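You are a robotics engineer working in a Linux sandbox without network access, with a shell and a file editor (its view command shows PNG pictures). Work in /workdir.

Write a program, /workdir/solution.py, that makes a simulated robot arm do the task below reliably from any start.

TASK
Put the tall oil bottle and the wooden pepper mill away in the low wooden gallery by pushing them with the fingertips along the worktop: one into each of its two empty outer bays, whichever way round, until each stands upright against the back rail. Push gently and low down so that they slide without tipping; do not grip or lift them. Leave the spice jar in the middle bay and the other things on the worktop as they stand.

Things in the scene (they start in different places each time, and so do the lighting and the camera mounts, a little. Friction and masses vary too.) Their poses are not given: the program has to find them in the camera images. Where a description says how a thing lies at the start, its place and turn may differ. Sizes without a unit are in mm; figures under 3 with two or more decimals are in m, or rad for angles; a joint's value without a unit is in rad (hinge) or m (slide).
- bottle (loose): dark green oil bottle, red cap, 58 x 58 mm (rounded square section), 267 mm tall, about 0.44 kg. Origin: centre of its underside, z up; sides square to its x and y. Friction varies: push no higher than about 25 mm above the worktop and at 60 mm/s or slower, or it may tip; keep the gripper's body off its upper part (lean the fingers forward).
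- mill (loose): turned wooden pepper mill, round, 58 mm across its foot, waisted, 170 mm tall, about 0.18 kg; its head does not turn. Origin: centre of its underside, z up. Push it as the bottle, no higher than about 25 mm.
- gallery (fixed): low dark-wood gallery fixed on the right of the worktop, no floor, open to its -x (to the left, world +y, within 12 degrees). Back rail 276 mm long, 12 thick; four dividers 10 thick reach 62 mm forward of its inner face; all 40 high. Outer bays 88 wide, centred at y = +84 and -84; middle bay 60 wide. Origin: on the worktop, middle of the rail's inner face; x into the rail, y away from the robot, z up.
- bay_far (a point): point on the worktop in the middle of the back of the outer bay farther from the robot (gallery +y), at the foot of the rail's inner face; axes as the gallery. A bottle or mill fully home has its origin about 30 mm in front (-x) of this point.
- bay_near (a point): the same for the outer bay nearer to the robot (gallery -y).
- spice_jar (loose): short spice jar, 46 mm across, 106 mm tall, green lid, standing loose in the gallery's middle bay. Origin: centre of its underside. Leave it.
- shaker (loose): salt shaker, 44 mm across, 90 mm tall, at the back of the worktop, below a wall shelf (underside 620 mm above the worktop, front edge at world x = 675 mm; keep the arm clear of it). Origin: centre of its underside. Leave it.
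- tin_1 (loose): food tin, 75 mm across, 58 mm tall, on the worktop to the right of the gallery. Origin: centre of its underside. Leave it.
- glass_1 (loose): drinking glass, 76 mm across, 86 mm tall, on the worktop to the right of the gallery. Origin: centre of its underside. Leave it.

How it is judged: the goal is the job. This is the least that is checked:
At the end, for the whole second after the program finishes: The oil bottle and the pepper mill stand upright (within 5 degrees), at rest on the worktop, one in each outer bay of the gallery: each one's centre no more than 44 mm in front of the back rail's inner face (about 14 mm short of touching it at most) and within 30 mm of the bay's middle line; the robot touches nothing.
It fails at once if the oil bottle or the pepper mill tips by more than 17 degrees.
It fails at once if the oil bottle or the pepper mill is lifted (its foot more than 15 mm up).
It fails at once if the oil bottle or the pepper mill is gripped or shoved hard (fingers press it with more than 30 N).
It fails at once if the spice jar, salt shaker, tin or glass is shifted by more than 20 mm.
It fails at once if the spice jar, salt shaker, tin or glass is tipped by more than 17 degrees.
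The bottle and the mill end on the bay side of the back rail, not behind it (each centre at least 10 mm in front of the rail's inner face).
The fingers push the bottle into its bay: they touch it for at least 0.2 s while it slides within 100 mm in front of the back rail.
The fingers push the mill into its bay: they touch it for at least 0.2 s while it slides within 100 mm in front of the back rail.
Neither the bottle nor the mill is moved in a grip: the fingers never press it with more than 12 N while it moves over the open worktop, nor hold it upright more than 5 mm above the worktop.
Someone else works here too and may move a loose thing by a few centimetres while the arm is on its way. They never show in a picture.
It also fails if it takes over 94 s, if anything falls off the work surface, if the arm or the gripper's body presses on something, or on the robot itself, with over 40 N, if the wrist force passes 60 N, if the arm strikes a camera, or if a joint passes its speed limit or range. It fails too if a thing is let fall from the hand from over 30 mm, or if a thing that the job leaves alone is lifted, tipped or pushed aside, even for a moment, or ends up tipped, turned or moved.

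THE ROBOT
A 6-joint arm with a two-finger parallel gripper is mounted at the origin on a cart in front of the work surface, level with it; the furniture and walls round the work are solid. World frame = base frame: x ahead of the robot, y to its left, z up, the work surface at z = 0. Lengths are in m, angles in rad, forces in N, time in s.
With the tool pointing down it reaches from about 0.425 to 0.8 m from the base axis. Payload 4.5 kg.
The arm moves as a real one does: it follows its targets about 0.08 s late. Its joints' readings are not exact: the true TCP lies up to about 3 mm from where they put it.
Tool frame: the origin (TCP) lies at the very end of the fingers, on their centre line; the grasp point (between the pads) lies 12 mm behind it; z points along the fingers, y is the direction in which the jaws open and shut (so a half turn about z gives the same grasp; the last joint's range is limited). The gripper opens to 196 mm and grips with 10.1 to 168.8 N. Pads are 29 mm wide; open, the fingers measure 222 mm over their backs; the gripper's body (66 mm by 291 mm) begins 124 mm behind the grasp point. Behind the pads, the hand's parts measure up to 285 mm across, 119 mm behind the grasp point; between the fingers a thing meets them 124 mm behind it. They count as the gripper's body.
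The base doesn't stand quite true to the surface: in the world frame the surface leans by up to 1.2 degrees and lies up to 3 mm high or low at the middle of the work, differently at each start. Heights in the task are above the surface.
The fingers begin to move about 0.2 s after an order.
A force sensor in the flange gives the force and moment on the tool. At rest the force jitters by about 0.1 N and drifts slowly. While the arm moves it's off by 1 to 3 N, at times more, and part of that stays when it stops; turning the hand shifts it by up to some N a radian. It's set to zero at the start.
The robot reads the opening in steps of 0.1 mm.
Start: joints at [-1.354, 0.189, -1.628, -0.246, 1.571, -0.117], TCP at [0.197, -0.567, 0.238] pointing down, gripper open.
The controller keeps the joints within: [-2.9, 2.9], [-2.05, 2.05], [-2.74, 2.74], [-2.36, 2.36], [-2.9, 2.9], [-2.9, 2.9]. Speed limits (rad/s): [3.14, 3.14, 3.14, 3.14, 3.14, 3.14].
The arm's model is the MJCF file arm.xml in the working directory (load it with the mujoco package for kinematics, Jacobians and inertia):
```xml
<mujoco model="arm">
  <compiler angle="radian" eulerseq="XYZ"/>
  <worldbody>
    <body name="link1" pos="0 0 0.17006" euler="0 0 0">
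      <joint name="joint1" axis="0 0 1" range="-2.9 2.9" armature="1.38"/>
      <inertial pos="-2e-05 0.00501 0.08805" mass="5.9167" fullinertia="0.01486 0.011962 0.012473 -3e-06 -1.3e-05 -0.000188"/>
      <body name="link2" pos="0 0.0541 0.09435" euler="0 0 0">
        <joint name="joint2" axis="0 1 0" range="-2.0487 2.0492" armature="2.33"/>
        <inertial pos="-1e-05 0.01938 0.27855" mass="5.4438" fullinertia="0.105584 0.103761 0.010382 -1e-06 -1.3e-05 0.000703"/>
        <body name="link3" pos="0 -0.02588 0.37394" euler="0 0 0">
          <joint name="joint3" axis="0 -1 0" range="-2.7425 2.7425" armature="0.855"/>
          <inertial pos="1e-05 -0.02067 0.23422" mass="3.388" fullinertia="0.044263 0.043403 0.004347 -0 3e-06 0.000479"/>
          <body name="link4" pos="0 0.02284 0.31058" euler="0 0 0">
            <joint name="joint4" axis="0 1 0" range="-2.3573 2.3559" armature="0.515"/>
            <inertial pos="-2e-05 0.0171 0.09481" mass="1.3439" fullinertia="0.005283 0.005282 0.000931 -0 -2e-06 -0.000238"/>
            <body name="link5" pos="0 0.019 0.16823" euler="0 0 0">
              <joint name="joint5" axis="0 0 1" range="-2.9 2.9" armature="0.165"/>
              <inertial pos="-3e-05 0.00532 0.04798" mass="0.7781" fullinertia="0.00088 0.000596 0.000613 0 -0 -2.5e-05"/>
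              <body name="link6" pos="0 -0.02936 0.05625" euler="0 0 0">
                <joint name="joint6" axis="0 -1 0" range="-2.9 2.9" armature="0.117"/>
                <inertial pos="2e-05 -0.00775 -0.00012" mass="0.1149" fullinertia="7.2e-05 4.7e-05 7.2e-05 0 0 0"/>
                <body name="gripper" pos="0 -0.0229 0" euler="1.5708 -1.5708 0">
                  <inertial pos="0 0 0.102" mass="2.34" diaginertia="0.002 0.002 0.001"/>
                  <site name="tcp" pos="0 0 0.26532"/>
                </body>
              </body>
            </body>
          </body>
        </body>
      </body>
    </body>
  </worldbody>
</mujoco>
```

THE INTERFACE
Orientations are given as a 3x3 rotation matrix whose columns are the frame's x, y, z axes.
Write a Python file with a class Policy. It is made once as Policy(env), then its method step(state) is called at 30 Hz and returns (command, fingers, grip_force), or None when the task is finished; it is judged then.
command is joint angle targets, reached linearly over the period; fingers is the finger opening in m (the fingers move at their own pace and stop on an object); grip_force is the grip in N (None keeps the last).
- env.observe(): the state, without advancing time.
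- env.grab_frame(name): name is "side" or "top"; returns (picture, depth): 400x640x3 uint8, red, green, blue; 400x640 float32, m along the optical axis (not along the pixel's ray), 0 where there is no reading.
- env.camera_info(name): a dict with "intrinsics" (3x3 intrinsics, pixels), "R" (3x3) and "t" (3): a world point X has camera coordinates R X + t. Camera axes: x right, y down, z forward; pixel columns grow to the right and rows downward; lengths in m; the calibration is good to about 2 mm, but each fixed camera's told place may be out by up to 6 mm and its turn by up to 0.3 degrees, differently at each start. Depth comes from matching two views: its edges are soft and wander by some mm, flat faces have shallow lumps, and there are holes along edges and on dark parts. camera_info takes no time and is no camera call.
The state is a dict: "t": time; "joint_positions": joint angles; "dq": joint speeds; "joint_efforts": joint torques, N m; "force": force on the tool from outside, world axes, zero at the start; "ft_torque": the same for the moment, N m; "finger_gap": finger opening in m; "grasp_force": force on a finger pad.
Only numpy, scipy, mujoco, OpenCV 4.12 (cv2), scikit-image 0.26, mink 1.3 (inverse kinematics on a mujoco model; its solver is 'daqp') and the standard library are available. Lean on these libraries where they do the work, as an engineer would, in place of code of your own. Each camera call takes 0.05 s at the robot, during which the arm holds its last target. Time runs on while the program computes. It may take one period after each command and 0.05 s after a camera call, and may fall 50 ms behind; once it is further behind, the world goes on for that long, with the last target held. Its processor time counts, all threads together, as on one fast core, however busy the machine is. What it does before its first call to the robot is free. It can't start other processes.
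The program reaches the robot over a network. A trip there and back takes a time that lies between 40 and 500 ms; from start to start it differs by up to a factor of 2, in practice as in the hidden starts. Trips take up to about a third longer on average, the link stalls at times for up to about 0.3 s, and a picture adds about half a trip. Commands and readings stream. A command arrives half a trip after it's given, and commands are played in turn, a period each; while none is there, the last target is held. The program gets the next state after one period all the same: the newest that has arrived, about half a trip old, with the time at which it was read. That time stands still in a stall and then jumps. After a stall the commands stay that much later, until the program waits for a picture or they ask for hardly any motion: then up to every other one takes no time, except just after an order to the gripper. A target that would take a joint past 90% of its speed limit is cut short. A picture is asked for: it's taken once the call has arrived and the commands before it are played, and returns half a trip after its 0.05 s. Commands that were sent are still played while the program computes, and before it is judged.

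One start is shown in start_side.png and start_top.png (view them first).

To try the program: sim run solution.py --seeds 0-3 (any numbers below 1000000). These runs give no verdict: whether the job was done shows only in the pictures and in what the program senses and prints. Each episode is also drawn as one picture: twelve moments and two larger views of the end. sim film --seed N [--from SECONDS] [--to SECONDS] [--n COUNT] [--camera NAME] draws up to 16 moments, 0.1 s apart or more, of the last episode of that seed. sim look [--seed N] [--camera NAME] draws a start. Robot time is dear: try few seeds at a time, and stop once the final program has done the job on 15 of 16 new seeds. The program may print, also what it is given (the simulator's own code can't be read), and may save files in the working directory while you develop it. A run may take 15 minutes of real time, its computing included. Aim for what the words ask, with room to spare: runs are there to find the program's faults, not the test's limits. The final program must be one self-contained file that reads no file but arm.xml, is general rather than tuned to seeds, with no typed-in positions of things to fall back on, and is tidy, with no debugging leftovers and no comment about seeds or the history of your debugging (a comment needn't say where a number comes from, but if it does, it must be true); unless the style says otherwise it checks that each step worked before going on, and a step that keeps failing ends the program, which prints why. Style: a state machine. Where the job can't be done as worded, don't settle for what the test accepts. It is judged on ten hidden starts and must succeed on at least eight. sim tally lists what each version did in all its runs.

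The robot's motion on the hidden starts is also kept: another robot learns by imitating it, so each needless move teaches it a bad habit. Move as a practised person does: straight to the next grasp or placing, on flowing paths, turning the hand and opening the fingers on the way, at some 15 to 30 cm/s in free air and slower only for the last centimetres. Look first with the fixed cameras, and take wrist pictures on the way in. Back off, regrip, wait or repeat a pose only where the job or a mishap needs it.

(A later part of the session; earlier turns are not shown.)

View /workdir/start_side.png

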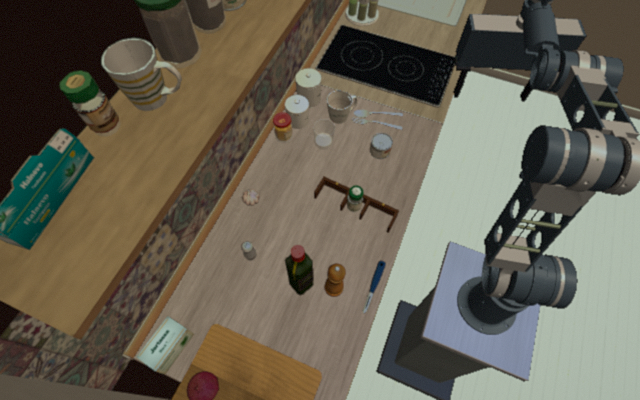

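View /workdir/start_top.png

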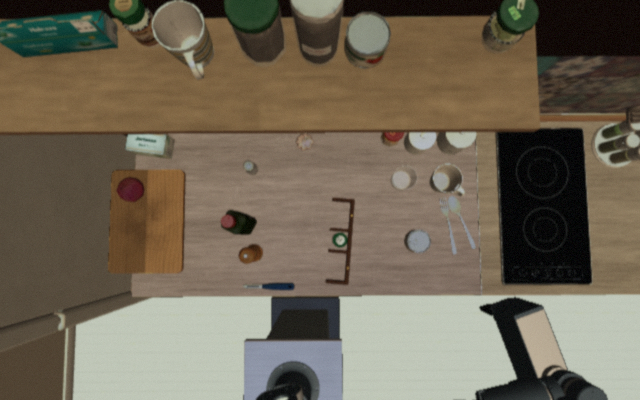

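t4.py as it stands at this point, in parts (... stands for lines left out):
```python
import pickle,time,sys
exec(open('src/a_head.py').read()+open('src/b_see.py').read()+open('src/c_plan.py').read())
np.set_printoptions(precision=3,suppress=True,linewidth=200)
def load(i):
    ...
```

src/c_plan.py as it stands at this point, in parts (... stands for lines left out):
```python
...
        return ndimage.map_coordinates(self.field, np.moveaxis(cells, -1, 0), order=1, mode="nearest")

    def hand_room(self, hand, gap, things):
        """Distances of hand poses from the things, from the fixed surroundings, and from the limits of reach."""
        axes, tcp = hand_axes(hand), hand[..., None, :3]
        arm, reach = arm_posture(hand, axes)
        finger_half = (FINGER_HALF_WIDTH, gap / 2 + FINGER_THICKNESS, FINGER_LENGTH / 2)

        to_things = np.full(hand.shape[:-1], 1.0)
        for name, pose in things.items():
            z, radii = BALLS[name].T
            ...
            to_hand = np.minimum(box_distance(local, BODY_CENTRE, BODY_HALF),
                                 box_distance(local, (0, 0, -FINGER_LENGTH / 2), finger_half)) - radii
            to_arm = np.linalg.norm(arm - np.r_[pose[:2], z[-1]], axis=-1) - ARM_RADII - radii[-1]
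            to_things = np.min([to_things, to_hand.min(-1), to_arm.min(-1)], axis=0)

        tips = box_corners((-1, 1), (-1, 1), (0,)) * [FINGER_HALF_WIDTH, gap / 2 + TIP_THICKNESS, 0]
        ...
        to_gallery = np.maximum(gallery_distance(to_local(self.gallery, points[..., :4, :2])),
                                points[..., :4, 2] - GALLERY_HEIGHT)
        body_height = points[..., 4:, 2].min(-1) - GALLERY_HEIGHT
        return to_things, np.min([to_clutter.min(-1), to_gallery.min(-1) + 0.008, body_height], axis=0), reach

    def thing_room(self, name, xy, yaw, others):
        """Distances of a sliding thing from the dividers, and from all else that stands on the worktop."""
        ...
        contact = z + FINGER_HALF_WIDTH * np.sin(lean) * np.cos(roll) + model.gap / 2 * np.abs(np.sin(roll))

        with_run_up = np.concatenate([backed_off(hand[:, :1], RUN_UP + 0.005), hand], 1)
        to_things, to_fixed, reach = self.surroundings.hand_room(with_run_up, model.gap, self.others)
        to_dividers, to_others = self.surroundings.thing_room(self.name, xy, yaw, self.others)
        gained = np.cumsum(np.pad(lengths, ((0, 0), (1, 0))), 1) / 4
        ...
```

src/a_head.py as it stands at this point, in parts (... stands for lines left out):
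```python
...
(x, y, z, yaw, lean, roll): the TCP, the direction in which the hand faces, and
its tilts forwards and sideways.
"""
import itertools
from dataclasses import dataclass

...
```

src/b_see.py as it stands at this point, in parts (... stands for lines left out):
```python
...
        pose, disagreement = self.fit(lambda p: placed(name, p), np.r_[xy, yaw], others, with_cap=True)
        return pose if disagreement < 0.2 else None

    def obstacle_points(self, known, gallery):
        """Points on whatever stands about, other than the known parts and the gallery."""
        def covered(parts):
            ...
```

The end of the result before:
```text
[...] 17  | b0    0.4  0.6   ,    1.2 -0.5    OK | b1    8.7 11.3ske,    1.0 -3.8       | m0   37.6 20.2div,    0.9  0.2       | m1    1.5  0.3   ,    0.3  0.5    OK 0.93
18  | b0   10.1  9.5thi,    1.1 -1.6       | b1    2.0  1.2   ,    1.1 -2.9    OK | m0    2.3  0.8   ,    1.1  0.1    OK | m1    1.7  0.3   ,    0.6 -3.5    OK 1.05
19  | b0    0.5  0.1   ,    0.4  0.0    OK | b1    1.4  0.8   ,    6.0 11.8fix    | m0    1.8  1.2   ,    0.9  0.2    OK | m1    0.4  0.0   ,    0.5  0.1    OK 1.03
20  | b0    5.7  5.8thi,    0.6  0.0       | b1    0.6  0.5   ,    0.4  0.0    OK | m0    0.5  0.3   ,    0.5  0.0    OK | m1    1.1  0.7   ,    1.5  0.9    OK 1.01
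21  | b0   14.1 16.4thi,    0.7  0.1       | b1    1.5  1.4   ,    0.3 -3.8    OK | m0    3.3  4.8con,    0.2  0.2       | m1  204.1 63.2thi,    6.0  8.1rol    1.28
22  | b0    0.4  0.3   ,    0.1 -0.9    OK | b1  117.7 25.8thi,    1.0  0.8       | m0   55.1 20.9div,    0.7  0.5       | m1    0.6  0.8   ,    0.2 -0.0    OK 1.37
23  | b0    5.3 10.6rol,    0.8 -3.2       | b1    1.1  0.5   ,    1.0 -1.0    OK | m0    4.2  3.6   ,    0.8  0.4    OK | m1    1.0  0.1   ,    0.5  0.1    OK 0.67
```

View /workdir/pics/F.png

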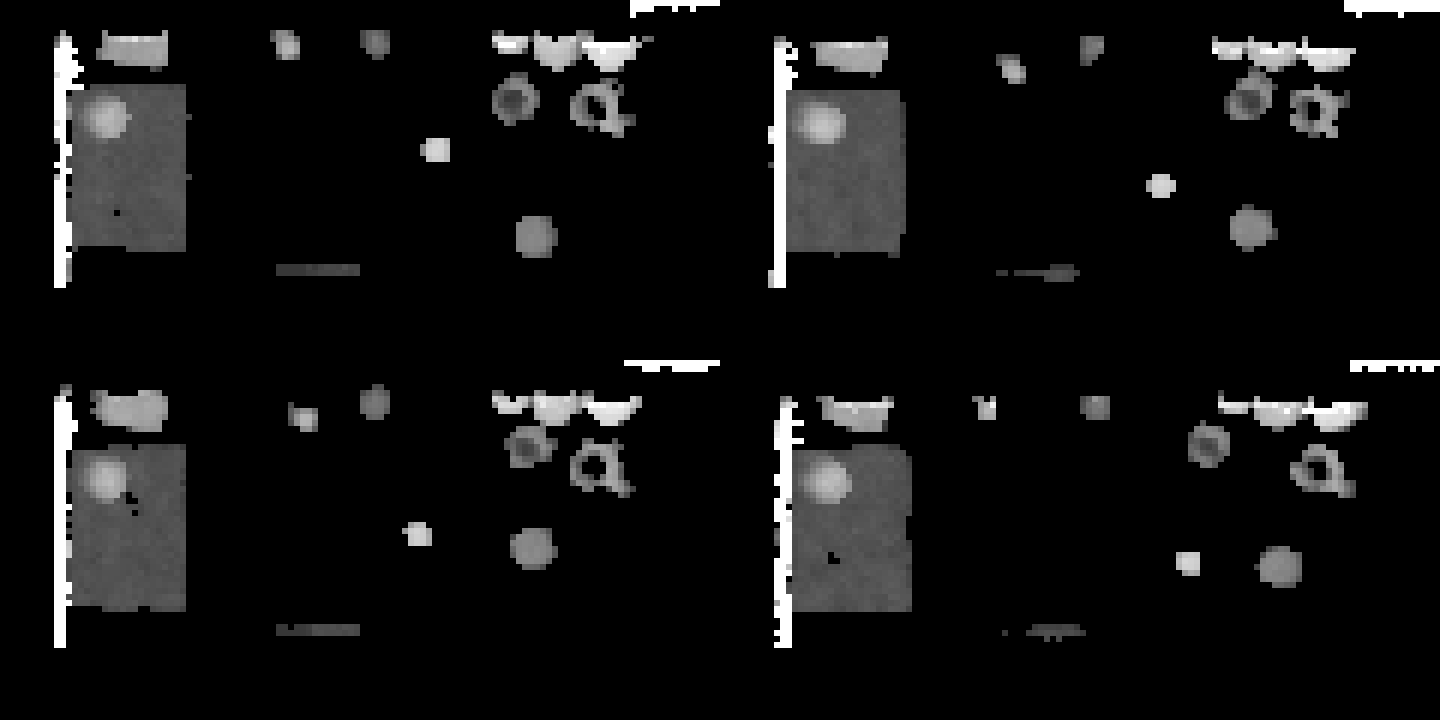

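```bash
cd /workdir; export OMP_NUM_THREADS=1 OPENBLAS_NUM_THREADS=1; python - <<'E'
s=open('src/c_plan.py').read()
s=s.replace('''"""Distances of hand poses from the things, from the fixed surroundings, and from the limits of reach."""''','''"""Distances (last axis) of hand poses from each thing, from the surroundings, from the limits of reach."""''')
s=s.replace("to_things = np.full(hand.shape[:-1], 1.0)","to_things = []")
s=s.replace("to_things = np.min([to_things, to_hand.min(-1), to_arm.min(-1)], axis=0)","to_things.append(np.minimum(to_hand.min(-1), to_arm.min(-1)))")
s=s.replace("        return to_things, np.min([to_clutter.min(-1), to_gallery.min(-1) + 0.008, body_height], axis=0), reach\n","        to_fixed = np.min([to_clutter.min(-1), to_gallery.min(-1) + 0.008, body_height], axis=0)\n        return np.stack(to_things + [to_fixed, reach], -1)\n")
s=s.replace("to_things, to_fixed, reach = self.surroundings.hand_room(with_run_up, model.gap, self.others)","room = self.surroundings.hand_room(with_run_up, model.gap, self.others)\n        to_things, to_fixed, reach = np.moveaxis(room, -1, 0)")
s+='''

def bays_taken(gallery, things):
    """The bay in which each thing stands at least partly, by name."""
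    local = {name: to_local(gallery, pose[:2]) for name, pose in things.items()}
    return {name: bay for name, (x, y) in local.items() for bay, middle in enumerate(BAY_MIDDLES)
            if -BAY_DEPTH - HALF_WIDTH / 2 < x < 0 and abs(y - middle) < 0.025}


def best_sequence(pending, things, surroundings, attempts):
    """The cheapest strokes, one for each pending thing, that fill the bays; None if there are none."""
    taken = bays_taken(surroundings.gallery, things)

    def stroke(name, bay, scene):
        return Stroke(name, home_pose(surroundings.gallery, bay), bay, scene, surroundings).solve(attempts)

    firsts = [stroke(name, bay, things) for name in pending for bay in (0, 1)
              if all((other == name) == (its_bay == bay) for other, its_bay in taken.items())]
    best, best_cost = None, np.inf
    for first in sorted(firsts, key=lambda s: s.cost):
        if first.feasible and first.cost < best_cost:
            strokes = [first] + [stroke(name, 1 - first.bay, {**things, first.name: first.goal})
                                 for name in pending if name != first.name]
            cost = sum(s.cost for s in strokes)
            if cost < best_cost and strokes[-1].feasible:
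                best, best_cost = strokes, cost
    return best


def room_making_stroke(pending, things, surroundings):
    """A short straight stroke after which the bays can be filled, or None."""
    strokes = []
    for name, length in itertools.product(pending, (0.06, 0.11)):
        pose = things[name]
        for yaw in np.arange(0, 360, 90 if PUSH[name].flat else 30) * DEG + pose[2]:
            yaw = wrap(yaw + np.pi / 2) - np.pi / 2
            goal = np.r_[pose[:2] + length * heading(yaw), yaw]
            if abs(yaw + np.pi / 2) < 115 * DEG:
                strokes.append(Stroke(name, goal, None, things, surroundings).solve(1))
    for stroke in sorted((s for s in strokes if s.feasible), key=lambda s: s.cost)[:12]:
        xy, hand = stroke.path()
        if best_sequence(pending, {**things, stroke.name: np.r_[xy[-1], hand[-1, 3]]}, surroundings, 1):
            return stroke
    return None


def next_stroke(pending, things, surroundings):
    for attempts in (1, 4):
        strokes = best_sequence(pending, things, surroundings, attempts)
        if strokes:
            return strokes[0]
    return room_making_stroke(pending, things, surroundings)


def travel_margins(things, to_things):
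    return np.r_[np.full(len(things), to_things), 0.028, 0.003]


def clear_pose(hand, gap, things, surroundings, backs, lowest):
    """The nearest pose behind and above hand that is well clear of everything."""
    poses = np.array([backed_off(hand, back, up) for up in np.arange(lowest, 0.33, 0.015) for back in backs])
    short = (travel_margins(things, TRAVEL_MARGIN) - surroundings.hand_room(poses, gap, things)).max(-1)
    return poses[np.argmin(poses[:, 2] + 20 * np.maximum(short, 0))]


def route(start, goal, gap, things, surroundings, margin, leave=None, arrive=None):
    """Hand poses along a short smooth way that keeps clear of everything.

    leave and arrive are the directions in which the hand should set out and come in.
    """
    blend = np.array([0, 0, 0.35, 0.85, 1, 1])[:, None]
    margins = travel_margins(things, margin)
    end_room = surroundings.hand_room(np.array([start, goal]), gap, things)
    coarse = bezier_basis(5, 32)

    def curve(values, basis):
        controls = np.tile(start + blend * (goal - start), (len(values), 1, 1))
        controls[:, 1:5, :3] = values.reshape(-1, 4, 3)
        return basis @ controls

    def terms(values):
        hand = curve(values, coarse)
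        steps = np.diff(hand[..., :3], axis=1)
        from_ends = np.linalg.norm(hand[..., None, :3] - [start[:3], goal[:3]], axis=-1)
        wanted = np.minimum(margins, (end_room + 0.25 * from_ends[..., None]).min(-2))
        short = (wanted - surroundings.hand_room(hand, gap, things)).reshape(len(values), -1)
        costs = [15 * np.linalg.norm(steps, axis=-1), 60 * np.diff(steps, axis=1).reshape(len(values), -1)]
        for step, direction in ((steps[:, 0], leave), (steps[:, -1], arrive)):
            if direction is not None:
                length = np.maximum(np.linalg.norm(step, axis=-1, keepdims=True), 0.003)
                costs.append(400 * (step - length * direction / np.linalg.norm(direction)))
        return np.hstack(costs), np.hstack([short, min(start[2], goal[2]) - hand[..., 2]])

    def guess(rise, drop, bulge):
        points = start[:3] + np.array([0.05, 0.3, 0.7, 0.95])[:, None] * (goal[:3] - start[:3])
        points[:, 2] += (0.6 * rise, rise, drop, 0.6 * drop)
        points[1:3, 0] += bulge
        return points.ravel()

    lifts = (0, 0.1, 0.25, 0.45)
    guesses = np.array([guess(*choice) for choice in itertools.product(lifts, lifts, (0, -0.12, 0.12))])
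    for values in best_of(terms, guesses, 4):
        values, _, shortfall = optimise(terms, values, np.full(12, 0.05), 20)
        if shortfall < margin / 4:
            return curve(values[None], bezier_basis(5, 200))[0]
    return None


'''
open('src/c_plan.py','w').write(s)
E
cat > src/d_run.py <<'E'
# ---------------------------------------------------------------- moving

TRAVEL_SPEED, APPROACH_SPEED, TOUCH_SPEED = 0.28, 0.16, 0.03
PUSH_SPEED, BAY_SPEED, SEAT_SPEED = 0.05, 0.04, 0.006
ACCELERATION = 0.6
GRIP_FORCE = 40.0
TRAVEL_FORCE, JAM_FORCE, SEAT_FORCE = 12.0, 7.0, 2.0
SEAT_ZONE, SEATED_GAP = 0.003, 0.005
CHECK_BEFORE_HOME = 0.105
MAX_STROKES, MAX_LOOKS = 7, 3


def arc_length(points):
    return np.r_[0, np.cumsum(np.linalg.norm(np.diff(points, axis=0), axis=1))]


def timed(poses, speeds):
    """Fractional indices into poses, one for each period, for a smooth move from rest to rest."""
    points = poses * [1, 1, 1, 0.25, 0.25, 0.25]
    s = arc_length(points) + 1e-9 * np.arange(len(poses))
    bend = np.linalg.norm(np.gradient(np.gradient(points, s, axis=0), s, axis=0), axis=1)
    squared = np.minimum(np.square(speeds), 1.5 * ACCELERATION / (bend + 1e-6))
    squared[[0, -1]] = 0
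    gain = 2 * ACCELERATION * s
    squared = np.minimum.accumulate(squared - gain) + gain
    squared = np.minimum.accumulate((squared + gain)[::-1])[::-1] - gain
    speed = np.sqrt(np.maximum(squared, 1e-8))
    times = np.r_[0, np.cumsum(2 * np.diff(s) / (speed[1:] + speed[:-1]))]
    along = np.interp(np.arange(-1, times[-1] / PERIOD + 3) * PERIOD, times, s)
    return np.interp(ndimage.uniform_filter1d(along, 5, mode="nearest"), s, np.arange(len(s)))


class Arm:
    """Kinematics between joint angles and hand poses in the worktop frame."""

    def __init__(self, joints, rotation, origin):
        model = mujoco.MjModel.from_xml_path("arm.xml")
        self.target, self.measured = mink.Configuration(model, joints), mink.Configuration(model)
        self.task = mink.FrameTask("tcp", "site", position_cost=1.0, orientation_cost=0.3)
        self.limits = [mink.ConfigurationLimit(model, min_distance_from_limits=0.01)]
        self.rotation, self.origin = rotation, origin

    def hand(self, joints):
        self.measured.update(joints)
        tcp = self.measured.get_transform_frame_to_world("tcp", "site")
        return hand_pose(self.rotation.T @ (tcp.translation() - self.origin),
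                         self.rotation.T @ tcp.rotation().as_matrix())

    def joints(self, hand):
        self.task.set_target(mink.SE3.from_rotation_and_translation(
            mink.SO3.from_matrix(self.rotation @ hand_axes(hand)), self.rotation @ hand[:3] + self.origin))
        for _ in range(3):
            self.target.integrate_inplace(mink.solve_ik(self.target, [self.task], 1.0, "daqp", 1e-8, limits=self.limits), 1.0)
        if np.linalg.norm(self.task.compute_error(self.target)[:3]) > 0.004:
            raise Failure("the planned path leaves the arm's reach")
        return self.target.q


# ---------------------------------------------------------------- the job

class State(enum.Enum):
    SURVEY = enum.auto()     # find the worktop, the gallery and all that stands about
    PLAN = enum.auto()       # choose the next stroke
    TRAVEL = enum.auto()     # go to a clear pose behind the thing
    AIM = enum.auto()        # look again, as things may have been moved, and fit the stroke to that
    PUSH = enum.auto()       # close in and slide the thing to the front of its bay
    STEER = enum.auto()      # see that it has followed, and correct the rest of the stroke
    SEAT = enum.auto()       # slide it on until it meets the rail
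    CONFIRM = enum.auto()    # see that it stands at the rail
    WITHDRAW = enum.auto()   # take the hand away and check the result
    DONE = enum.auto()


class Policy:
    """A state machine.  Each state is a generator of commands that returns the next state."""

    def __init__(self, env):
        self.env = env
        self.reading = None
        self.things = {}
        self.stroke = None
        self.stroke_count = 0
        self.touching = False
        self.commands = self.run()

    def step(self, state):
        self.reading = state
        return next(self.commands, None)

    def run(self):
        state = State.SURVEY
        try:
            while state is not State.DONE:
                outcome = getattr(self, state.name.lower())()
                state = outcome if isinstance(outcome, State) else (yield from outcome)
            print("Done: the bottle and the mill stand against the rail.")
        except Failure as failure:
            print(f"Giving up in {state.name}: {failure}.")

    # ---- states

    def survey(self):
        cameras = [Camera(self.env.camera_info(name)) for name in ("top", "side")]
        frames = [self.env.grab_frame(name) for name in ("top", "side")]
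        planes = np.array([fit_worktop(camera.cloud(depth)) for camera, (_, depth) in zip(cameras, frames)])
        # The cameras' heights are less certain than the worktop's own, so they count only in part.
        plane = planes.mean(0) * [1, 1, 0.25]
        self.camera = cameras[0]
        self.camera.rebase(*plane_frame(planes[0]))
        self.arm = Arm(self.reading["joint_positions"], *plane_frame(plane))
        self.hand = self.arm.hand(self.reading["joint_positions"])

        for view in self.views(frames[0]):
            gallery = view.find_gallery()
            if gallery is not None and self.find_things(view, placed("gallery", gallery)):
                break
        points = view.obstacle_points(self.thing_parts(), gallery)
        x, y, z = points.T
        on_robot = (x < WORK_LOW[0]) | ((np.hypot(x - self.hand[0], y - self.hand[1]) < 0.25) & (z > 0.15))
        self.surroundings = Surroundings(gallery, points[~on_robot & (z < SHELF_UNDERSIDE - 0.1)])
        return State.PLAN

    def plan(self):
        pending = [name for name in self.things if not self.is_home(name)]
        if not pending:
            return State.WITHDRAW
        if self.stroke_count == MAX_STROKES:
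            raise Failure(f"the {' and the '.join(pending)} would not go home in {MAX_STROKES} strokes")
        self.stroke_count += 1
        self.stroke = next_stroke(pending, self.things, self.surroundings)
        if self.stroke is None:
            raise Failure(f"there is no safe way to push the {' or the '.join(pending)}")
        return State.TRAVEL

    def travel(self):
        gap = PUSH[self.stroke.name].gap
        goal = clear_pose(self.stroke.path()[1][0], gap, self.things, self.surroundings, (0.06, 0.04, RUN_UP), 0.04)
        yield from self.go_to(goal, gap)
        for _ in range(60):
            if abs(self.reading["finger_gap"] - gap) < 0.002:
                return State.AIM
            yield self.command(self.hand)
        raise Failure("the fingers do not reach their opening")

    def aim(self):
        self.look(align=True)
        old = self.stroke
        goal = old.goal if old.bay is None else home_pose(self.surroundings.gallery, old.bay)
        self.stroke = Stroke(old.name, goal, old.bay, self.things, self.surroundings).refine(old.values)
        if not self.stroke.feasible and not self.stroke.solve(3).feasible:
            return State.PLAN
        self.track, self.poses = self.stroke.path()
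        forward = np.r_[heading(self.poses[0, 3]), -0.15]
        self.approach = route(self.hand, backed_off(self.poses[0], RUN_UP / 2), self.gap, self.things,
                              self.surroundings, MARGIN, arrive=forward)
        return State.PLAN if self.approach is None else State.PUSH

    def push(self):
        s = arc_length(self.track)
        stop = s[-1] if self.stroke.bay is None else max(s[-1] - CHECK_BEFORE_HOME, min(0.03, s[-1] - 0.02))
        last = np.searchsorted(s, stop)
        lead_in = np.vstack([self.approach, np.linspace(self.approach[-1], self.poses[0], 12)[1:-1]])
        to_go = arc_length(lead_in[::-1, :3])[::-1]
        speeds = np.r_[np.interp(to_go, (0.008, 0.05), (TOUCH_SPEED, APPROACH_SPEED)),
                       np.interp(s[:last + 1], (0.005, 0.02), (TOUCH_SPEED, PUSH_SPEED))]
        self.touching = True
        blocked = yield from self.follow(np.vstack([lead_in, self.poses[:last + 1]]), speeds, JAM_FORCE)
        self.track, self.poses = self.track[last:], self.poses[last:]
        if blocked or self.stroke.bay is None:
            self.look()
            return State.PLAN
        return State.STEER

    def steer(self):
        self.look()
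        pose, yaw = self.things[self.stroke.name], self.hand[3]
        offset = turned(pose[:2] - self.track[0], -yaw)
        skew = wrap(pose[2] - yaw, np.pi / 2) if PUSH[self.stroke.name].flat else 0.0
        if np.abs(offset).max() > 0.014 or abs(skew) > 17 * DEG:
            print(f"The {self.stroke.name} has strayed from the fingers; starting the stroke afresh.")
            return State.PLAN
        s = arc_length(self.track)
        share = np.interp(s, (0, min(0.06, s[-1])), (0, 1))[:, None]
        self.poses[:, :2] -= share * turned(offset, self.poses[:, 3])
        return State.SEAT

    def seat(self):
        beyond = backed_off(self.poses[-1], -SEATED_GAP)
        poses = np.vstack([self.poses, np.linspace(self.poses[-1], beyond, 8)[1:]])
        to_rail = arc_length(poses[::-1, :3])[::-1] - SEATED_GAP
        speeds = np.interp(to_rail, (SEAT_ZONE, 0.015, 0.07), (SEAT_SPEED, BAY_SPEED, PUSH_SPEED))
        yield from self.follow(poses, speeds, np.where(to_rail < SEAT_ZONE + 0.002, SEAT_FORCE, JAM_FORCE))
        return State.CONFIRM

    def confirm(self):
        self.look()
        if not self.is_home(self.stroke.name):
            print(f"The {self.stroke.name} is not at the rail yet.")
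        return State.PLAN

    def withdraw(self):
        goal = clear_pose(self.hand, self.gap, self.things, self.surroundings, (0.06,), 0.05)
        yield from self.go_to(goal, self.gap)
        self.look()
        return State.DONE if all(map(self.is_home, self.things)) else State.PLAN

    # ---- looking

    def views(self, frame=None):
        """Views from the top camera, for as long as the caller is not content."""
        for _ in range(MAX_LOOKS):
            yield View(self.camera, *(frame or self.env.grab_frame("top")))
            frame = None
        raise Failure("the gallery, the bottle and the mill cannot all be seen standing")

    def thing_parts(self):
        return [part for name, pose in self.things.items() for part in placed(name, pose)]

    def find_things(self, view, others):
        """Update the things' poses; whether all were found."""
        spots = {name: view.spot(name) for name in HEIGHT}
        if any(spot is None for spot in spots.values()):
            return False
        for name, other in itertools.permutations(spots):
            pose = view.find_thing(name, spots[name], others + placed(other, np.r_[spots[other], 0]))
            if pose is None:
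                return False
            self.things[name] = pose
        return True

    def look(self, align=False):
        for view in self.views():
            hand = self.arm.hand(self.env.observe()["joint_positions"])
            hand_parts = finger_parts(hand, self.gap) + [body_part(hand)]
            gallery_parts = placed("gallery", self.surroundings.gallery)
            if self.find_things(view, hand_parts + gallery_parts):
                break
        if align:
            points = view.obstacle_points(self.thing_parts() + hand_parts, self.surroundings.gallery)
            self.surroundings.update(points[over_worktop(points) & (points[:, 2] < 0.12)])
            offset = view.find_fingers(hand, self.gap, self.thing_parts() + gallery_parts)
            if offset is not None:
                self.camera.rebase(np.eye(3), np.r_[offset, 0])
                self.surroundings.move(-offset)
                self.things = {name: pose - np.r_[offset, 0] for name, pose in self.things.items()}

    def is_home(self, name):
        gallery = self.surroundings.gallery
        gap = -to_local(gallery, self.things[name][:2])[0] - HALF_WIDTH
        return name in bays_taken(gallery, self.things) and gap < SEATED_GAP

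    # ---- moving

    def command(self, hand):
        self.hand = hand
        return self.arm.joints(hand), self.gap, GRIP_FORCE

    def go_to(self, goal, gap):
        """Travel through free air, first backing away from whatever the fingers are at."""
        leave = np.r_[-heading(self.hand[3]), 0.8] if self.touching else None
        poses = route(self.hand, goal, gap, self.things, self.surroundings, TRAVEL_MARGIN, leave=leave)
        if poses is None:
            raise Failure("there is no clear way for the hand")
        if self.touching:
            gaps = np.where(arc_length(poses[:, :3]) < 0.03, self.gap, gap)
        else:
            gaps = gap
        self.touching = False
        if (yield from self.follow(poses, TRAVEL_SPEED, TRAVEL_FORCE, gaps)):
            raise Failure("the hand has run into something")

    def follow(self, poses, speeds, force_limits, gaps=None):
        """Move along poses.  On a sudden rise in force, ease back and return True."""
        speeds, force_limits, gaps = (np.broadcast_to(values, len(poses)) for values in (
            speeds, force_limits, self.gap if gaps is None else gaps))
        path = CubicSpline(np.arange(len(poses)), poses)
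        forces = collections.deque([self.env.observe()["force"]], maxlen=24)
        last_time = None
        for index in timed(poses, speeds):
            self.gap = gaps[int(index)]
            # While creeping up to a contact, don't move on without fresh readings.
            while speeds[int(index)] <= SEAT_SPEED and self.reading["t"] == last_time:
                yield self.command(self.hand)
            last_time = self.reading["t"]
            rise = self.reading["force"] - np.median(forces, axis=0)
            forces.append(self.reading["force"])
            if np.linalg.norm(rise) > force_limits[int(index)]:
                relieved = backed_off(self.arm.hand(self.reading["joint_positions"]), 0.001)
                for pose in np.linspace(self.hand, relieved, 4)[1:]:
                    yield self.command(pose)
                return True
            yield self.command(path(index))
        return False
E
python - <<'E'
s=open('src/a_head.py').read().replace("import itertools","import collections\nimport enum\nimport itertools")
open('src/a_head.py','w').write(s)
s=open('src/d_run.py').read().replace("        self.touching = False\n        self.commands","        self.touching = False\n        self.gap = None\n        self.commands")
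open('src/d_run.py','w').write(s)
s=open('src/b_see.py').read()
s=s.replace('''    def obstacle_points(''','''    def find_fingers(self, hand, gap, others):
        """How far from their known place the fingers appear, or None if they can't be made out."""
        fingers = finger_parts(hand, gap)
        others = others + [hand[:3] + 0.9 * (body_part(hand) - hand[:3])]

        def model(offset):
            return [part + np.r_[offset, 0] for part in fingers]

        pixels = self.rim(fingers, 7, others)
        steps = np.arange(-3, 4) * 0.004
        start = min(itertools.product(steps, steps), key=lambda offset: np.square(
            self.mismatch(model(offset), pixels, self.solid)).sum())
        offset, disagreement = self.fit(model, start, others)
        return offset if disagreement < 0.1 and np.linalg.norm(offset) < 0.018 else None

    def obstacle_points(''')
open('src/b_see.py','w').write(s)
E
cat > src/z_dbg.py <<'E'


import pickle, time, os
np.set_printoptions(precision=1,suppress=True,linewidth=200)
_P=Policy
def _f(p): return np.r_[p[:2]*1e3,wrap(p[2],np.pi/2)/DEG]
_ff=View.find_fingers
def ff(s,*a):
    r=_ff(s,*a);print('   fingers',None if r is None else r*1e3);return r
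View.find_fingers=ff
class Policy(_P):
    def __init__(s,env):
        super().__init__(env);s.log=[];s.frames=[];s.st=''
        class E:
            observe=env.observe;camera_info=env.camera_info
            def grab_frame(_,n):
                r=env.grab_frame(n);s.frames.append((s.st,n,r,env.observe(),(s.camera.R.copy(),s.camera.t.copy()) if hasattr(s,'camera') else None,s.gap));return r
        s.env=E()
        for st in State:
            n=st.name.lower()
            if hasattr(s,n): setattr(s,n,s.wrap(n,getattr(s,n)))
    def wrap(s,n,f):
        def g():
            s.st=n;t=time.process_time();t0=s.env.observe()['t'];r=f()
            if n=='plan' and r is State.TRAVEL or n=='aim':
                k=s.stroke;h=k.path()[1];print(f'{t0:.1f} {n} {time.process_time()-t:.2f}s {k.name} bay {k.bay} cost {k.cost:.1f} short {k.shortfall*1e3:.1f} len {arc_length(k.path()[0])[-1]*1e3:.0f} yaw {h[0,3]/DEG+90:.0f} lean {h[0,4]/DEG:.0f} roll {h[[0,100,-1],5]/DEG} z {s.hand[2]*1e3:.0f}')
            return r
        return g
    def look(s,align=False):
        old={k:to_local(s.surroundings.gallery,p[:2]) for k,p in s.things.items()}
        super().look(align);g=s.surroundings.gallery;o=f"{s.env.observe()['t']:.1f} look {s.st}"
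        for k,p in s.things.items():
            l=to_local(g,p[:2]);o+=f' {k} {l*1e3}'+(f' {wrap(p[2]-g[2],np.pi/2)/DEG:.1f}deg' if k=='bottle' else '')
            if (s.st in('aim','withdraw') or k!=s.stroke.name) and np.hypot(*(l-old[k]))>.004:o+=f' MOVED {(l-old[k])*1e3}'
        if s.st=='steer':
            p=s.things[s.stroke.name];o+=f' offset {turned(p[:2]-s.track[0],-s.hand[3])*1e3}'+(f' skew {wrap(p[2]-s.hand[3],np.pi/2)/DEG:.1f}' if s.stroke.name=='bottle' else '')
        print(o)
    def step(s,st):
        r=super().step(st)
        if r is not None: s.log.append((s.st,st['t'],s.hand.copy(),s.arm.hand(st['joint_positions']),st['force'],st['grasp_force'],r[0]))
        else:
            k=int(abs(s.env.camera_info('top')['t'][0])*1e7);print('ID',k)
            pickle.dump(dict(log=s.log,frames=s.frames,info=s.env.camera_info('top'),arm=(s.arm.rotation,s.arm.origin)),open(f'data/r_{k}.pkl','wb'))
        return r
E
cat > mk.sh <<'E'
cat src/a_head.py src/b_see.py src/c_plan.py src/d_run.py > solution.py; cat solution.py src/z_dbg.py > dbg.py
E
sh mk.sh
cat > t5.py <<'E'
# offline: plans and routes on random layouts, with the real IK
import pickle,time,sys
from solution import *
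import t4
np.set_printoptions(precision=3,suppress=True,linewidth=200)
rng=np.random.default_rng(int(sys.argv[1]));bad=0;T=[];stage=0
q0=np.array([-1.354,0.189,-1.628,-0.246,1.571,-0.117])
for it in range(int(sys.argv[2])):
    o,S0=t4.load(it%24);S=Surroundings.__new__(Surroundings);S.__dict__=S0.__dict__
    while int(sys.argv[1]):
        o={k:np.r_[rng.uniform(.40,.70),rng.uniform(-.08,.22),rng.uniform(0,1.57)*(k=='bottle')] for k in o}
        if np.hypot(*(o['bottle']-o['mill'])[:2])>.09 and all(to_local(S.gallery,p[:2])[0]<-.118 and S.clutter_distance(np.r_[p[:2],0][None])[0]>.05 for p in o.values()):break
    desc=str({k:(to_local(S.gallery,p[:2]),round(wrap(p[2]-S.gallery[2],np.pi/2)/DEG)) for k,p in o.items()})
    arm=Arm(q0,np.eye(3),np.zeros(3));h=arm.hand(q0);pend=list(o);Q=[q0];msg='';leave=None;ts=[]
    try:
      while pend:
        t=time.process_time();k=next_stroke(pend,o,S);ts.append(time.process_time()-t)
        if k is None: raise Failure('noplan')
        if k.bay is None: msg+=' STAGE';stage+=1
        xy,P=k.path();gap=PUSH[k.name].gap;t=time.process_time()
        g=clear_pose(P[0],gap,o,S,(.06,.04,RUN_UP),.04);r1=route(h,g,gap,o,S,TRAVEL_MARGIN,leave=leave);ts.append(time.process_time()-t)
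        if r1 is None: raise Failure('noroute')
        t=time.process_time();r2=route(g,backed_off(P[0],RUN_UP/2),gap,o,S,MARGIN,arrive=np.r_[heading(P[0,3]),-.15]);ts.append(time.process_time()-t)
        if r2 is None: raise Failure('noapproach')
        msg+=f' {k.name} c{k.cost:.1f} L{arc_length(xy)[-1]:.2f} route {arc_length(r1[:,:3])[-1]:.2f} zmax {r1[:,2].max():.2f} ready {g[2]:.2f};'
        for p,v in((r1,.28),(np.vstack([r2,P]),.05)):
            sp=CubicSpline(np.arange(len(p)),p)
            for i in timed(p,np.full(len(p),v)):Q.append(arm.joints(sp(i)))
        h=P[-1];o={**o,k.name:np.r_[xy[-1],h[3]]};leave=np.r_[-heading(h[3]),.8]
        if k.bay is not None:pend.remove(k.name)
    except Failure as e: msg+=' FAIL '+str(e)+desc;bad+=1
    Q=np.array(Q+[Q[-1]]);dq=abs(np.diff(Q,axis=0)).max()*30
    if not int(sys.argv[1]) or 'FAIL' in msg or 'STAGE' in msg or dq>2.2 or abs(Q[:,3]).max()>2.3 or abs(Q[:,2]).max()>2.71: print(it,msg,np.round(ts,2),'dq %.2f'%dq,abs(Q).max(0).round(2))
print('bad',bad,'stage',stage)
E
python t5.py 0 24 > l0 & for s in 1 2 3; do python t5.py $s 72 > l$s & done; wait; cat l0 l1 l2 l3
```

```text
0  bottle c0.4 L0.16 route 0.70 zmax 0.24 ready 0.09; mill c0.8 L0.34 route 0.54 zmax 0.11 ready 0.05; [0.5  0.07 0.05 0.02 0.06 0.03] dq 1.18 [1.35 0.89 2.64 2.28 1.64 2.28]
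1  bottle c1.1 L0.31 route 1.06 zmax 0.34 ready 0.06; mill c0.8 L0.33 route 0.60 zmax 0.18 ready 0.05; [0.4  0.09 0.05 0.03 0.06 0.03] dq 1.58 [1.35 0.79 2.65 2.02 1.58 2.25]
2  bottle c0.2 L0.18 route 0.94 zmax 0.27 ready 0.05; mill c0.3 L0.22 route 0.52 zmax 0.18 ready 0.05; [0.33 0.06 0.04 0.02 0.07 0.03] dq 1.03 [1.35 0.73 2.43 1.22 1.57 2.1 ]
3  mill c0.3 L0.18 route 0.78 zmax 0.25 ready 0.05; bottle c1.3 L0.42 route 0.77 zmax 0.22 ready 0.05; [0.53 0.08 0.06 0.09 0.08 0.06] dq 1.92 [1.35 1.24 2.65 1.75 1.57 2.59]
4  mill c0.9 L0.21 route 0.94 zmax 0.24 ready 0.06; bottle c0.7 L0.30 route 0.73 zmax 0.26 ready 0.05; [0.61 0.07 0.04 0.06 0.11 0.06] dq 1.19 [1.35 0.88 2.31 1.31 1.57 2.19]
5  bottle c0.3 L0.18 route 0.81 zmax 0.27 ready 0.13; mill c0.8 L0.34 route 0.50 zmax 0.11 ready 0.05; [0.43 0.07 0.04 0.03 0.09 0.04] dq 0.93 [1.35 0.57 2.63 1.54 1.57 2.41]
6  mill c0.2 L0.18 route 0.73 zmax 0.24 ready 0.11; bottle c1.4 L0.44 route 0.56 zmax 0.10 ready 0.05; [0.46 0.08 0.04 0.05 0.09 0.06] dq 1.21 [1.35 0.68 2.64 1.73 1.57 2.08]
7  mill c1.0 L0.27 route 1.00 zmax 0.35 ready 0.05; bottle c0.2 L0.16 route 0.58 zmax 0.23 ready 0.05; [0.59 0.09 0.04 0.05 0.08 0.04] dq 1.09 [1.35 0.87 2.31 1.24 1.57 1.94]
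8  bottle c1.1 L0.32 route 0.89 zmax 0.24 ready 0.06; mill c1.2 L0.41 route 0.64 zmax 0.22 ready 0.05; [0.5  0.08 0.05 0.03 0.09 0.04] dq 1.42 [1.35 0.75 2.65 1.86 1.57 2.43]
9  bottle c2.8 L0.19 route 0.78 zmax 0.24 ready 0.05; mill c0.6 L0.29 route 0.52 zmax 0.23 ready 0.06; [0.39 0.08 0.07 0.05 0.08 0.06] dq 1.37 [1.35 0.72 2.65 1.97 1.57 2.56]
10  mill c1.0 L0.35 route 0.99 zmax 0.26 ready 0.05; bottle c1.4 L0.43 route 0.76 zmax 0.32 ready 0.05; [0.64 0.08 0.03 0.04 0.05 0.05] dq 1.34 [1.35 0.73 2.61 1.74 1.57 2.51]
11  bottle c2.2 L0.42 route 1.01 zmax 0.25 ready 0.06; mill c0.8 L0.34 route 0.58 zmax 0.21 ready 0.05; [0.53 0.06 0.06 0.04 0.11 0.04] dq 1.37 [1.35 0.94 2.65 1.37 1.57 2.75]
12  bottle c0.7 L0.25 route 0.91 zmax 0.31 ready 0.09; mill c1.0 L0.37 route 0.68 zmax 0.22 ready 0.05; [0.67 0.11 0.05 0.04 0.08 0.05] dq 1.52 [1.35 1.   2.65 1.62 1.6  2.48]
13  bottle c0.9 L0.34 route 1.13 zmax 0.41 ready 0.05; mill c0.5 L0.26 route 0.47 zmax 0.18 ready 0.05; [0.47 0.06 0.04 0.04 0.11 0.05] dq 1.35 [1.35 0.77 2.64 2.09 1.57 2.07]
14  bottle c0.7 L0.32 route 1.10 zmax 0.34 ready 0.05; mill c0.6 L0.26 route 0.56 zmax 0.15 ready 0.05; [0.62 0.09 0.04 0.05 0.12 0.07] dq 1.74 [1.35 1.17 2.65 1.58 1.57 2.51]
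15  mill c0.6 L0.27 route 0.95 zmax 0.26 ready 0.06; bottle c1.2 L0.39 route 0.86 zmax 0.30 ready 0.05; [0.58 0.11 0.05 0.09 0.11 0.08] dq 1.58 [1.35 0.78 2.65 1.7  1.57 1.99]
16  mill c0.2 L0.16 route 0.88 zmax 0.27 ready 0.06; bottle c0.8 L0.32 route 0.65 zmax 0.23 ready 0.06; [0.52 0.11 0.05 0.05 0.11 0.05] dq 1.21 [1.35 0.61 2.65 1.48 1.57 2.29]
17  bottle c0.4 L0.14 route 0.97 zmax 0.43 ready 0.09; mill c1.2 L0.40 route 0.59 zmax 0.21 ready 0.05; [0.49 0.11 0.1  0.05 0.09 0.03] dq 1.28 [1.35 0.67 2.62 1.63 1.57 2.4 ]
18  mill c2.0 L0.41 route 1.07 zmax 0.33 ready 0.06; bottle c0.6 L0.30 route 0.50 zmax 0.12 ready 0.05; [0.3  0.04 0.04 0.04 0.09 0.03] dq 0.88 [1.35 0.93 2.24 1.24 1.57 2.36]
19  mill c0.4 L0.23 route 1.08 zmax 0.33 ready 0.07; bottle c0.5 L0.26 route 0.69 zmax 0.24 ready 0.05; [0.42 0.08 0.07 0.05 0.09 0.04] dq 1.31 [1.35 1.08 2.37 1.19 1.57 2.29]
20  mill c0.4 L0.23 route 0.88 zmax 0.28 ready 0.05; bottle c0.5 L0.24 route 0.46 zmax 0.12 ready 0.05; [0.51 0.11 0.04 0.14 0.08 0.04] dq 1.41 [1.35 0.7  2.65 1.63 1.57 2.17]
21  bottle c1.0 L0.14 route 0.95 zmax 0.26 ready 0.06; mill c0.3 L0.21 route 0.49 zmax 0.18 ready 0.05; [0.51 0.08 0.04 0.03 0.09 0.04] dq 1.37 [1.35 0.82 2.31 1.52 1.57 2.23]
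22  bottle c0.4 L0.14 route 0.97 zmax 0.33 ready 0.06; mill c0.1 L0.09 route 0.29 zmax 0.08 ready 0.05; [0.56 0.1  0.06 0.03 0.09 0.04] dq 2.35 [1.35 0.74 2.59 1.93 1.59 2.69]
23  mill c1.0 L0.34 route 1.06 zmax 0.34 ready 0.05; bottle c0.5 L0.25 route 0.44 zmax 0.14 ready 0.05; [0.62 0.06 0.04 0.05 0.09 0.04] dq 1.00 [1.35 0.84 2.36 1.34 1.57 2.46]
bad 0 stage 0
2  bottle c0.6 L0.28 route 1.10 zmax 0.33 ready 0.05; mill c0.1 L0.12 route 0.29 zmax 0.08 ready 0.05; [0.45 0.09 0.05 0.05 0.1  0.06] dq 2.24 [1.35 0.73 2.58 1.67 1.57 2.62]
14  STAGE mill c0.1 L0.06 route 0.67 zmax 0.24 ready 0.20; FAIL the planned path leaves the arm's reach{'bottle': (array([-0.227,  0.147]), -1), 'mill': (array([-0.15 ,  0.075]), -8)} [4.91 0.06 0.08] dq 0.77 [1.35 0.85 2.64 2.35 1.57 0.58]
16  STAGE mill c0.1 L0.06 route 0.67 zmax 0.24 ready 0.05; bottle c2.8 L0.39 route 0.59 zmax 0.24 ready 0.05; mill c0.6 L0.23 route 0.50 zmax 0.13 ready 0.06; [4.3  0.04 0.04 0.48 0.08 0.07 0.07 0.09 0.05] dq 1.63 [1.35 1.19 2.59 2.16 1.84 2.78]
29  bottle c1.5 L0.15 route 0.76 zmax 0.30 ready 0.10; mill c0.8 L0.32 route 0.43 zmax 0.16 ready 0.05; [0.42 0.09 0.04 0.05 0.07 0.05] dq 1.98 [1.35 0.96 2.65 2.35 1.59 2.66]
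32  FAIL noroute{'bottle': (array([-0.214,  0.193]), 2), 'mill': (array([-0.415,  0.258]), -7)} [0.48 0.25] dq 0.00 [1.35 0.19 1.63 0.25 1.57 0.12]
38  FAIL noplan{'bottle': (array([-0.121, -0.058]), 11), 'mill': (array([-0.394,  0.005]), -8)} [9.91] dq 0.00 [1.35 0.19 1.63 0.25 1.57 0.12]
39  FAIL noplan{'bottle': (array([-0.148, -0.104]), -22), 'mill': (array([-0.134, -0.199]), 10)} [7.09] dq 0.00 [1.35 0.19 1.63 0.25 1.57 0.12]
40  STAGE mill c0.2 L0.11 route 0.99 zmax 0.37 ready 0.05; bottle c0.8 L0.19 route 0.12 zmax 0.06 ready 0.06; mill c0.2 L0.16 route 0.52 zmax 0.20 ready 0.05; [7.18 0.11 0.08 0.52 0.04 0.06 0.05 0.08 0.05] dq 1.74 [1.35 0.74 2.65 1.59 1.57 2.65]
44  FAIL noplan{'bottle': (array([-0.251, -0.012]), -42), 'mill': (array([-0.181,  0.054]), -1)} [7.66] dq 0.00 [1.35 0.19 1.63 0.25 1.57 0.12]
45  STAGE mill c0.1 L0.11 route 0.90 zmax 0.24 ready 0.05; bottle c4.1 L0.33 route 0.50 zmax 0.19 ready 0.05; mill c0.0 L0.06 route 0.22 zmax 0.05 ready 0.05; [6.3  0.06 0.04 0.49 0.1  0.04 0.04 0.07 0.04] dq 1.31 [1.35 0.93 2.63 1.73 1.57 2.75]
48  STAGE mill c0.1 L0.06 route 0.86 zmax 0.25 ready 0.05; bottle c4.0 L0.22 route 0.28 zmax 0.11 ready 0.05; mill c0.2 L0.12 route 0.43 zmax 0.12 ready 0.05; [5.63 0.11 0.04 0.52 0.11 0.05 0.08 0.11 0.07] dq 2.13 [1.35 0.75 2.64 1.87 1.57 2.09]
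49  STAGE mill c0.2 L0.11 route 0.98 zmax 0.31 ready 0.05; bottle c0.7 L0.20 route 0.17 zmax 0.05 ready 0.05; mill c0.3 L0.20 route 0.59 zmax 0.26 ready 0.06; [5.49 0.05 0.04 0.36 0.07 0.04 0.04 0.07 0.04] dq 1.29 [1.35 0.66 2.65 1.88 1.57 2.63]
66  STAGE mill c0.2 L0.11 route 0.97 zmax 0.32 ready 0.05; bottle c2.0 L0.47 route 0.51 zmax 0.19 ready 0.06; mill c0.8 L0.34 route 0.49 zmax 0.16 ready 0.11; [5.53 0.05 0.06 0.49 0.11 0.08 0.03 0.12 0.05] dq 1.34 [1.35 0.96 2.45 2.18 1.64 2.56]
bad 5 stage 7
14  FAIL noroute{'bottle': (array([-0.198,  0.231]), 20), 'mill': (array([-0.222, -0.048]), -8)} [0.59 0.24] dq 0.00 [1.35 0.19 1.63 0.25 1.57 0.12]
22  mill c0.5 L0.26 route 0.98 zmax 0.24 ready 0.05; bottle c0.1 L0.12 route 0.52 zmax 0.19 ready 0.05; [0.46 0.13 0.05 0.04 0.11 0.04] dq 2.24 [1.35 1.03 2.54 1.77 1.57 2.38]
33  mill c1.6 L0.18 route 0.82 zmax 0.24 ready 0.05; FAIL noroute{'bottle': (array([-0.251,  0.171]), 19), 'mill': (array([-0.207,  0.044]), -6)} [0.59 0.11 0.06 0.06 0.43] dq 1.57 [1.35 0.82 2.61 2.25 1.61 1.26]
35  STAGE mill c0.2 L0.06 route 0.88 zmax 0.35 ready 0.13; bottle c0.4 L0.19 route 0.17 zmax 0.15 ready 0.15; mill c0.9 L0.37 route 0.53 zmax 0.13 ready 0.05; [8.69 0.06 0.12 0.51 0.11 0.09 0.03 0.11 0.05] dq 1.28 [1.35 0.8  2.65 2.18 1.57 2.17]
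40  STAGE mill c0.1 L0.11 route 1.04 zmax 0.32 ready 0.05; bottle c2.0 L0.23 route 0.24 zmax 0.11 ready 0.11; mill c1.2 L0.38 route 0.59 zmax 0.23 ready 0.07; [6.28 0.09 0.05 0.67 0.11 0.08 0.08 0.15 0.05] dq 0.95 [1.35 1.09 2.65 2.31 1.57 2.63]
43  FAIL noplan{'bottle': (array([-0.13 , -0.124]), -4), 'mill': (array([-0.223,  0.077]), 10)} [9.28] dq 0.00 [1.35 0.19 1.63 0.25 1.57 0.12]
46  mill c0.7 L0.27 route 1.02 zmax 0.24 ready 0.05; bottle c0.1 L0.10 route 0.45 zmax 0.17 ready 0.05; [0.45 0.11 0.06 0.04 0.11 0.05] dq 2.20 [1.35 0.85 2.53 1.74 1.57 2.49]
49  FAIL noplan{'bottle': (array([-0.411, -0.037]), 11), 'mill': (array([-0.306, -0.008]), -10)} [5.15] dq 0.00 [1.35 0.19 1.63 0.25 1.57 0.12]
56  FAIL noroute{'bottle': (array([-0.33 ,  0.182]), -2), 'mill': (array([-0.209,  0.138]), -7)} [0.47 0.2 ] dq 0.00 [1.35 0.19 1.63 0.25 1.57 0.12]
57  STAGE mill c0.0 L0.06 route 0.91 zmax 0.24 ready 0.07; bottle c1.5 L0.19 route 0.10 zmax 0.06 ready 0.06; mill c0.2 L0.11 route 0.42 zmax 0.11 ready 0.05; [5.06 0.06 0.07 0.48 0.05 0.05 0.04 0.1  0.04] dq 1.81 [1.35 0.87 2.65 1.72 1.57 2.66]
58  STAGE bottle c0.1 L0.11 route 0.74 zmax 0.24 ready 0.11; mill c1.1 L0.40 route 0.43 zmax 0.12 ready 0.05; bottle c0.8 L0.20 route 0.54 zmax 0.15 ready 0.05; [8.19 0.04 0.05 0.58 0.11 0.06 0.14 0.08 0.08] dq 1.41 [1.35 1.27 2.45 1.59 1.57 2.75]
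59  FAIL noroute{'bottle': (array([-0.321,  0.129]), 29), 'mill': (array([-0.376,  0.029]), 11)} [0.65 0.27] dq 0.00 [1.35 0.19 1.63 0.25 1.57 0.12]
67  STAGE mill c0.1 L0.11 route 1.01 zmax 0.27 ready 0.05; bottle c1.5 L0.13 route 0.10 zmax 0.06 ready 0.06; mill c0.1 L0.10 route 0.29 zmax 0.06 ready 0.05; [7.23 0.11 0.04 0.5  0.04 0.06 0.04 0.06 0.04] dq 1.01 [1.35 0.68 2.38 1.05 1.57 2.27]
71  STAGE bottle c0.1 L0.06 route 0.58 zmax 0.24 ready 0.24; FAIL noroute{'bottle': (array([-0.202, -0.02 ]), 7), 'mill': (array([-0.32,  0.01]), 9)} [6.42 0.05 0.07 0.57 0.3 ] dq 0.60 [1.35 0.72 2.64 1.99 2.02 0.68]
bad 7 stage 6
0  FAIL noplan{'bottle': (array([-0.15 , -0.184]), -7), 'mill': (array([-0.138, -0.029]), 11)} [5.94] dq 0.00 [1.35 0.19 1.63 0.25 1.57 0.12]
1  STAGE mill c0.2 L0.11 route 0.88 zmax 0.28 ready 0.05; bottle c1.4 L0.15 route 0.27 zmax 0.10 ready 0.05; mill c0.3 L0.14 route 0.31 zmax 0.06 ready 0.06; [5.84 0.11 0.04 0.52 0.09 0.05 0.12 0.09 0.06] dq 1.64 [1.35 0.59 2.65 1.8  1.57 2.5 ]
10  FAIL noplan{'bottle': (array([-0.424, -0.12 ]), 20), 'mill': (array([-0.319, -0.079]), 8)} [4.75] dq 0.00 [1.35 0.19 1.63 0.25 1.57 0.12]
14  STAGE mill c0.1 L0.06 route 0.67 zmax 0.24 ready 0.19; FAIL the planned path leaves the arm's reach{'bottle': (array([-0.191,  0.167]), -7), 'mill': (array([-0.146,  0.086]), -8)} [4.7  0.06 0.1 ] dq 0.72 [1.35 0.87 2.64 2.35 1.57 0.43]
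20  bottle c0.7 L0.17 route 0.80 zmax 0.32 ready 0.16; mill c1.4 L0.41 route 0.58 zmax 0.22 ready 0.07; [0.48 0.09 0.11 0.08 0.11 0.09] dq 1.42 [1.35 1.08 2.65 2.35 1.64 2.54]
21  FAIL noplan{'bottle': (array([-0.151, -0.187]), -11), 'mill': (array([-0.25 ,  0.005]), 9)} [9.42] dq 0.00 [1.35 0.19 1.63 0.25 1.57 0.12]
25  FAIL noroute{'bottle': (array([-0.395, -0.02 ]), -21), 'mill': (array([-0.132,  0.202]), -10)} [0.56 0.36] dq 0.00 [1.35 0.19 1.63 0.25 1.57 0.12]
38  mill c1.1 L0.22 route 0.89 zmax 0.27 ready 0.06; bottle c1.0 L0.17 route 0.70 zmax 0.24 ready 0.05; FAIL the planned path leaves the arm's reach{'bottle': (array([-0.138,  0.192]), -4), 'mill': (array([-0.189,  0.053]), -8)} [0.42 0.1  0.04 0.08 0.3  0.04] dq 4.53 [1.35 1.33 2.65 1.53 1.65 2.83]
44  STAGE mill c0.0 L0.06 route 0.99 zmax 0.32 ready 0.05; bottle c0.7 L0.18 route 0.14 zmax 0.06 ready 0.06; mill c1.8 L0.41 route 0.53 zmax 0.23 ready 0.09; [4.69 0.08 0.05 0.45 0.05 0.04 0.05 0.05 0.08] dq 1.54 [1.35 1.   2.65 2.11 1.57 2.74]
50  STAGE mill c0.1 L0.06 route 0.97 zmax 0.29 ready 0.05; bottle c3.3 L0.18 route 0.27 zmax 0.10 ready 0.05; mill c0.2 L0.16 route 0.33 zmax 0.11 ready 0.05; [5.53 0.07 0.05 0.45 0.09 0.04 0.03 0.08 0.05] dq 1.22 [1.35 0.82 2.42 1.23 1.57 2.49]
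64  FAIL noroute{'bottle': (array([-0.149,  0.123]), 5), 'mill': (array([-0.225,  0.178]), 4)} [0.76 0.39] dq 0.00 [1.35 0.19 1.63 0.25 1.57 0.12]
65  FAIL noroute{'bottle': (array([-0.313,  0.113]), -41), 'mill': (array([-0.324, -0.005]), 3)} [0.63 0.29] dq 0.00 [1.35 0.19 1.63 0.25 1.57 0.12]
70  bottle c1.1 L0.27 route 0.97 zmax 0.29 ready 0.05; mill c0.8 L0.32 route 0.41 zmax 0.13 ready 0.05; [0.62 0.12 0.06 0.06 0.12 0.05] dq 1.72 [1.35 1.02 2.58 2.35 1.67 2.55]
bad 8 stage 4
```

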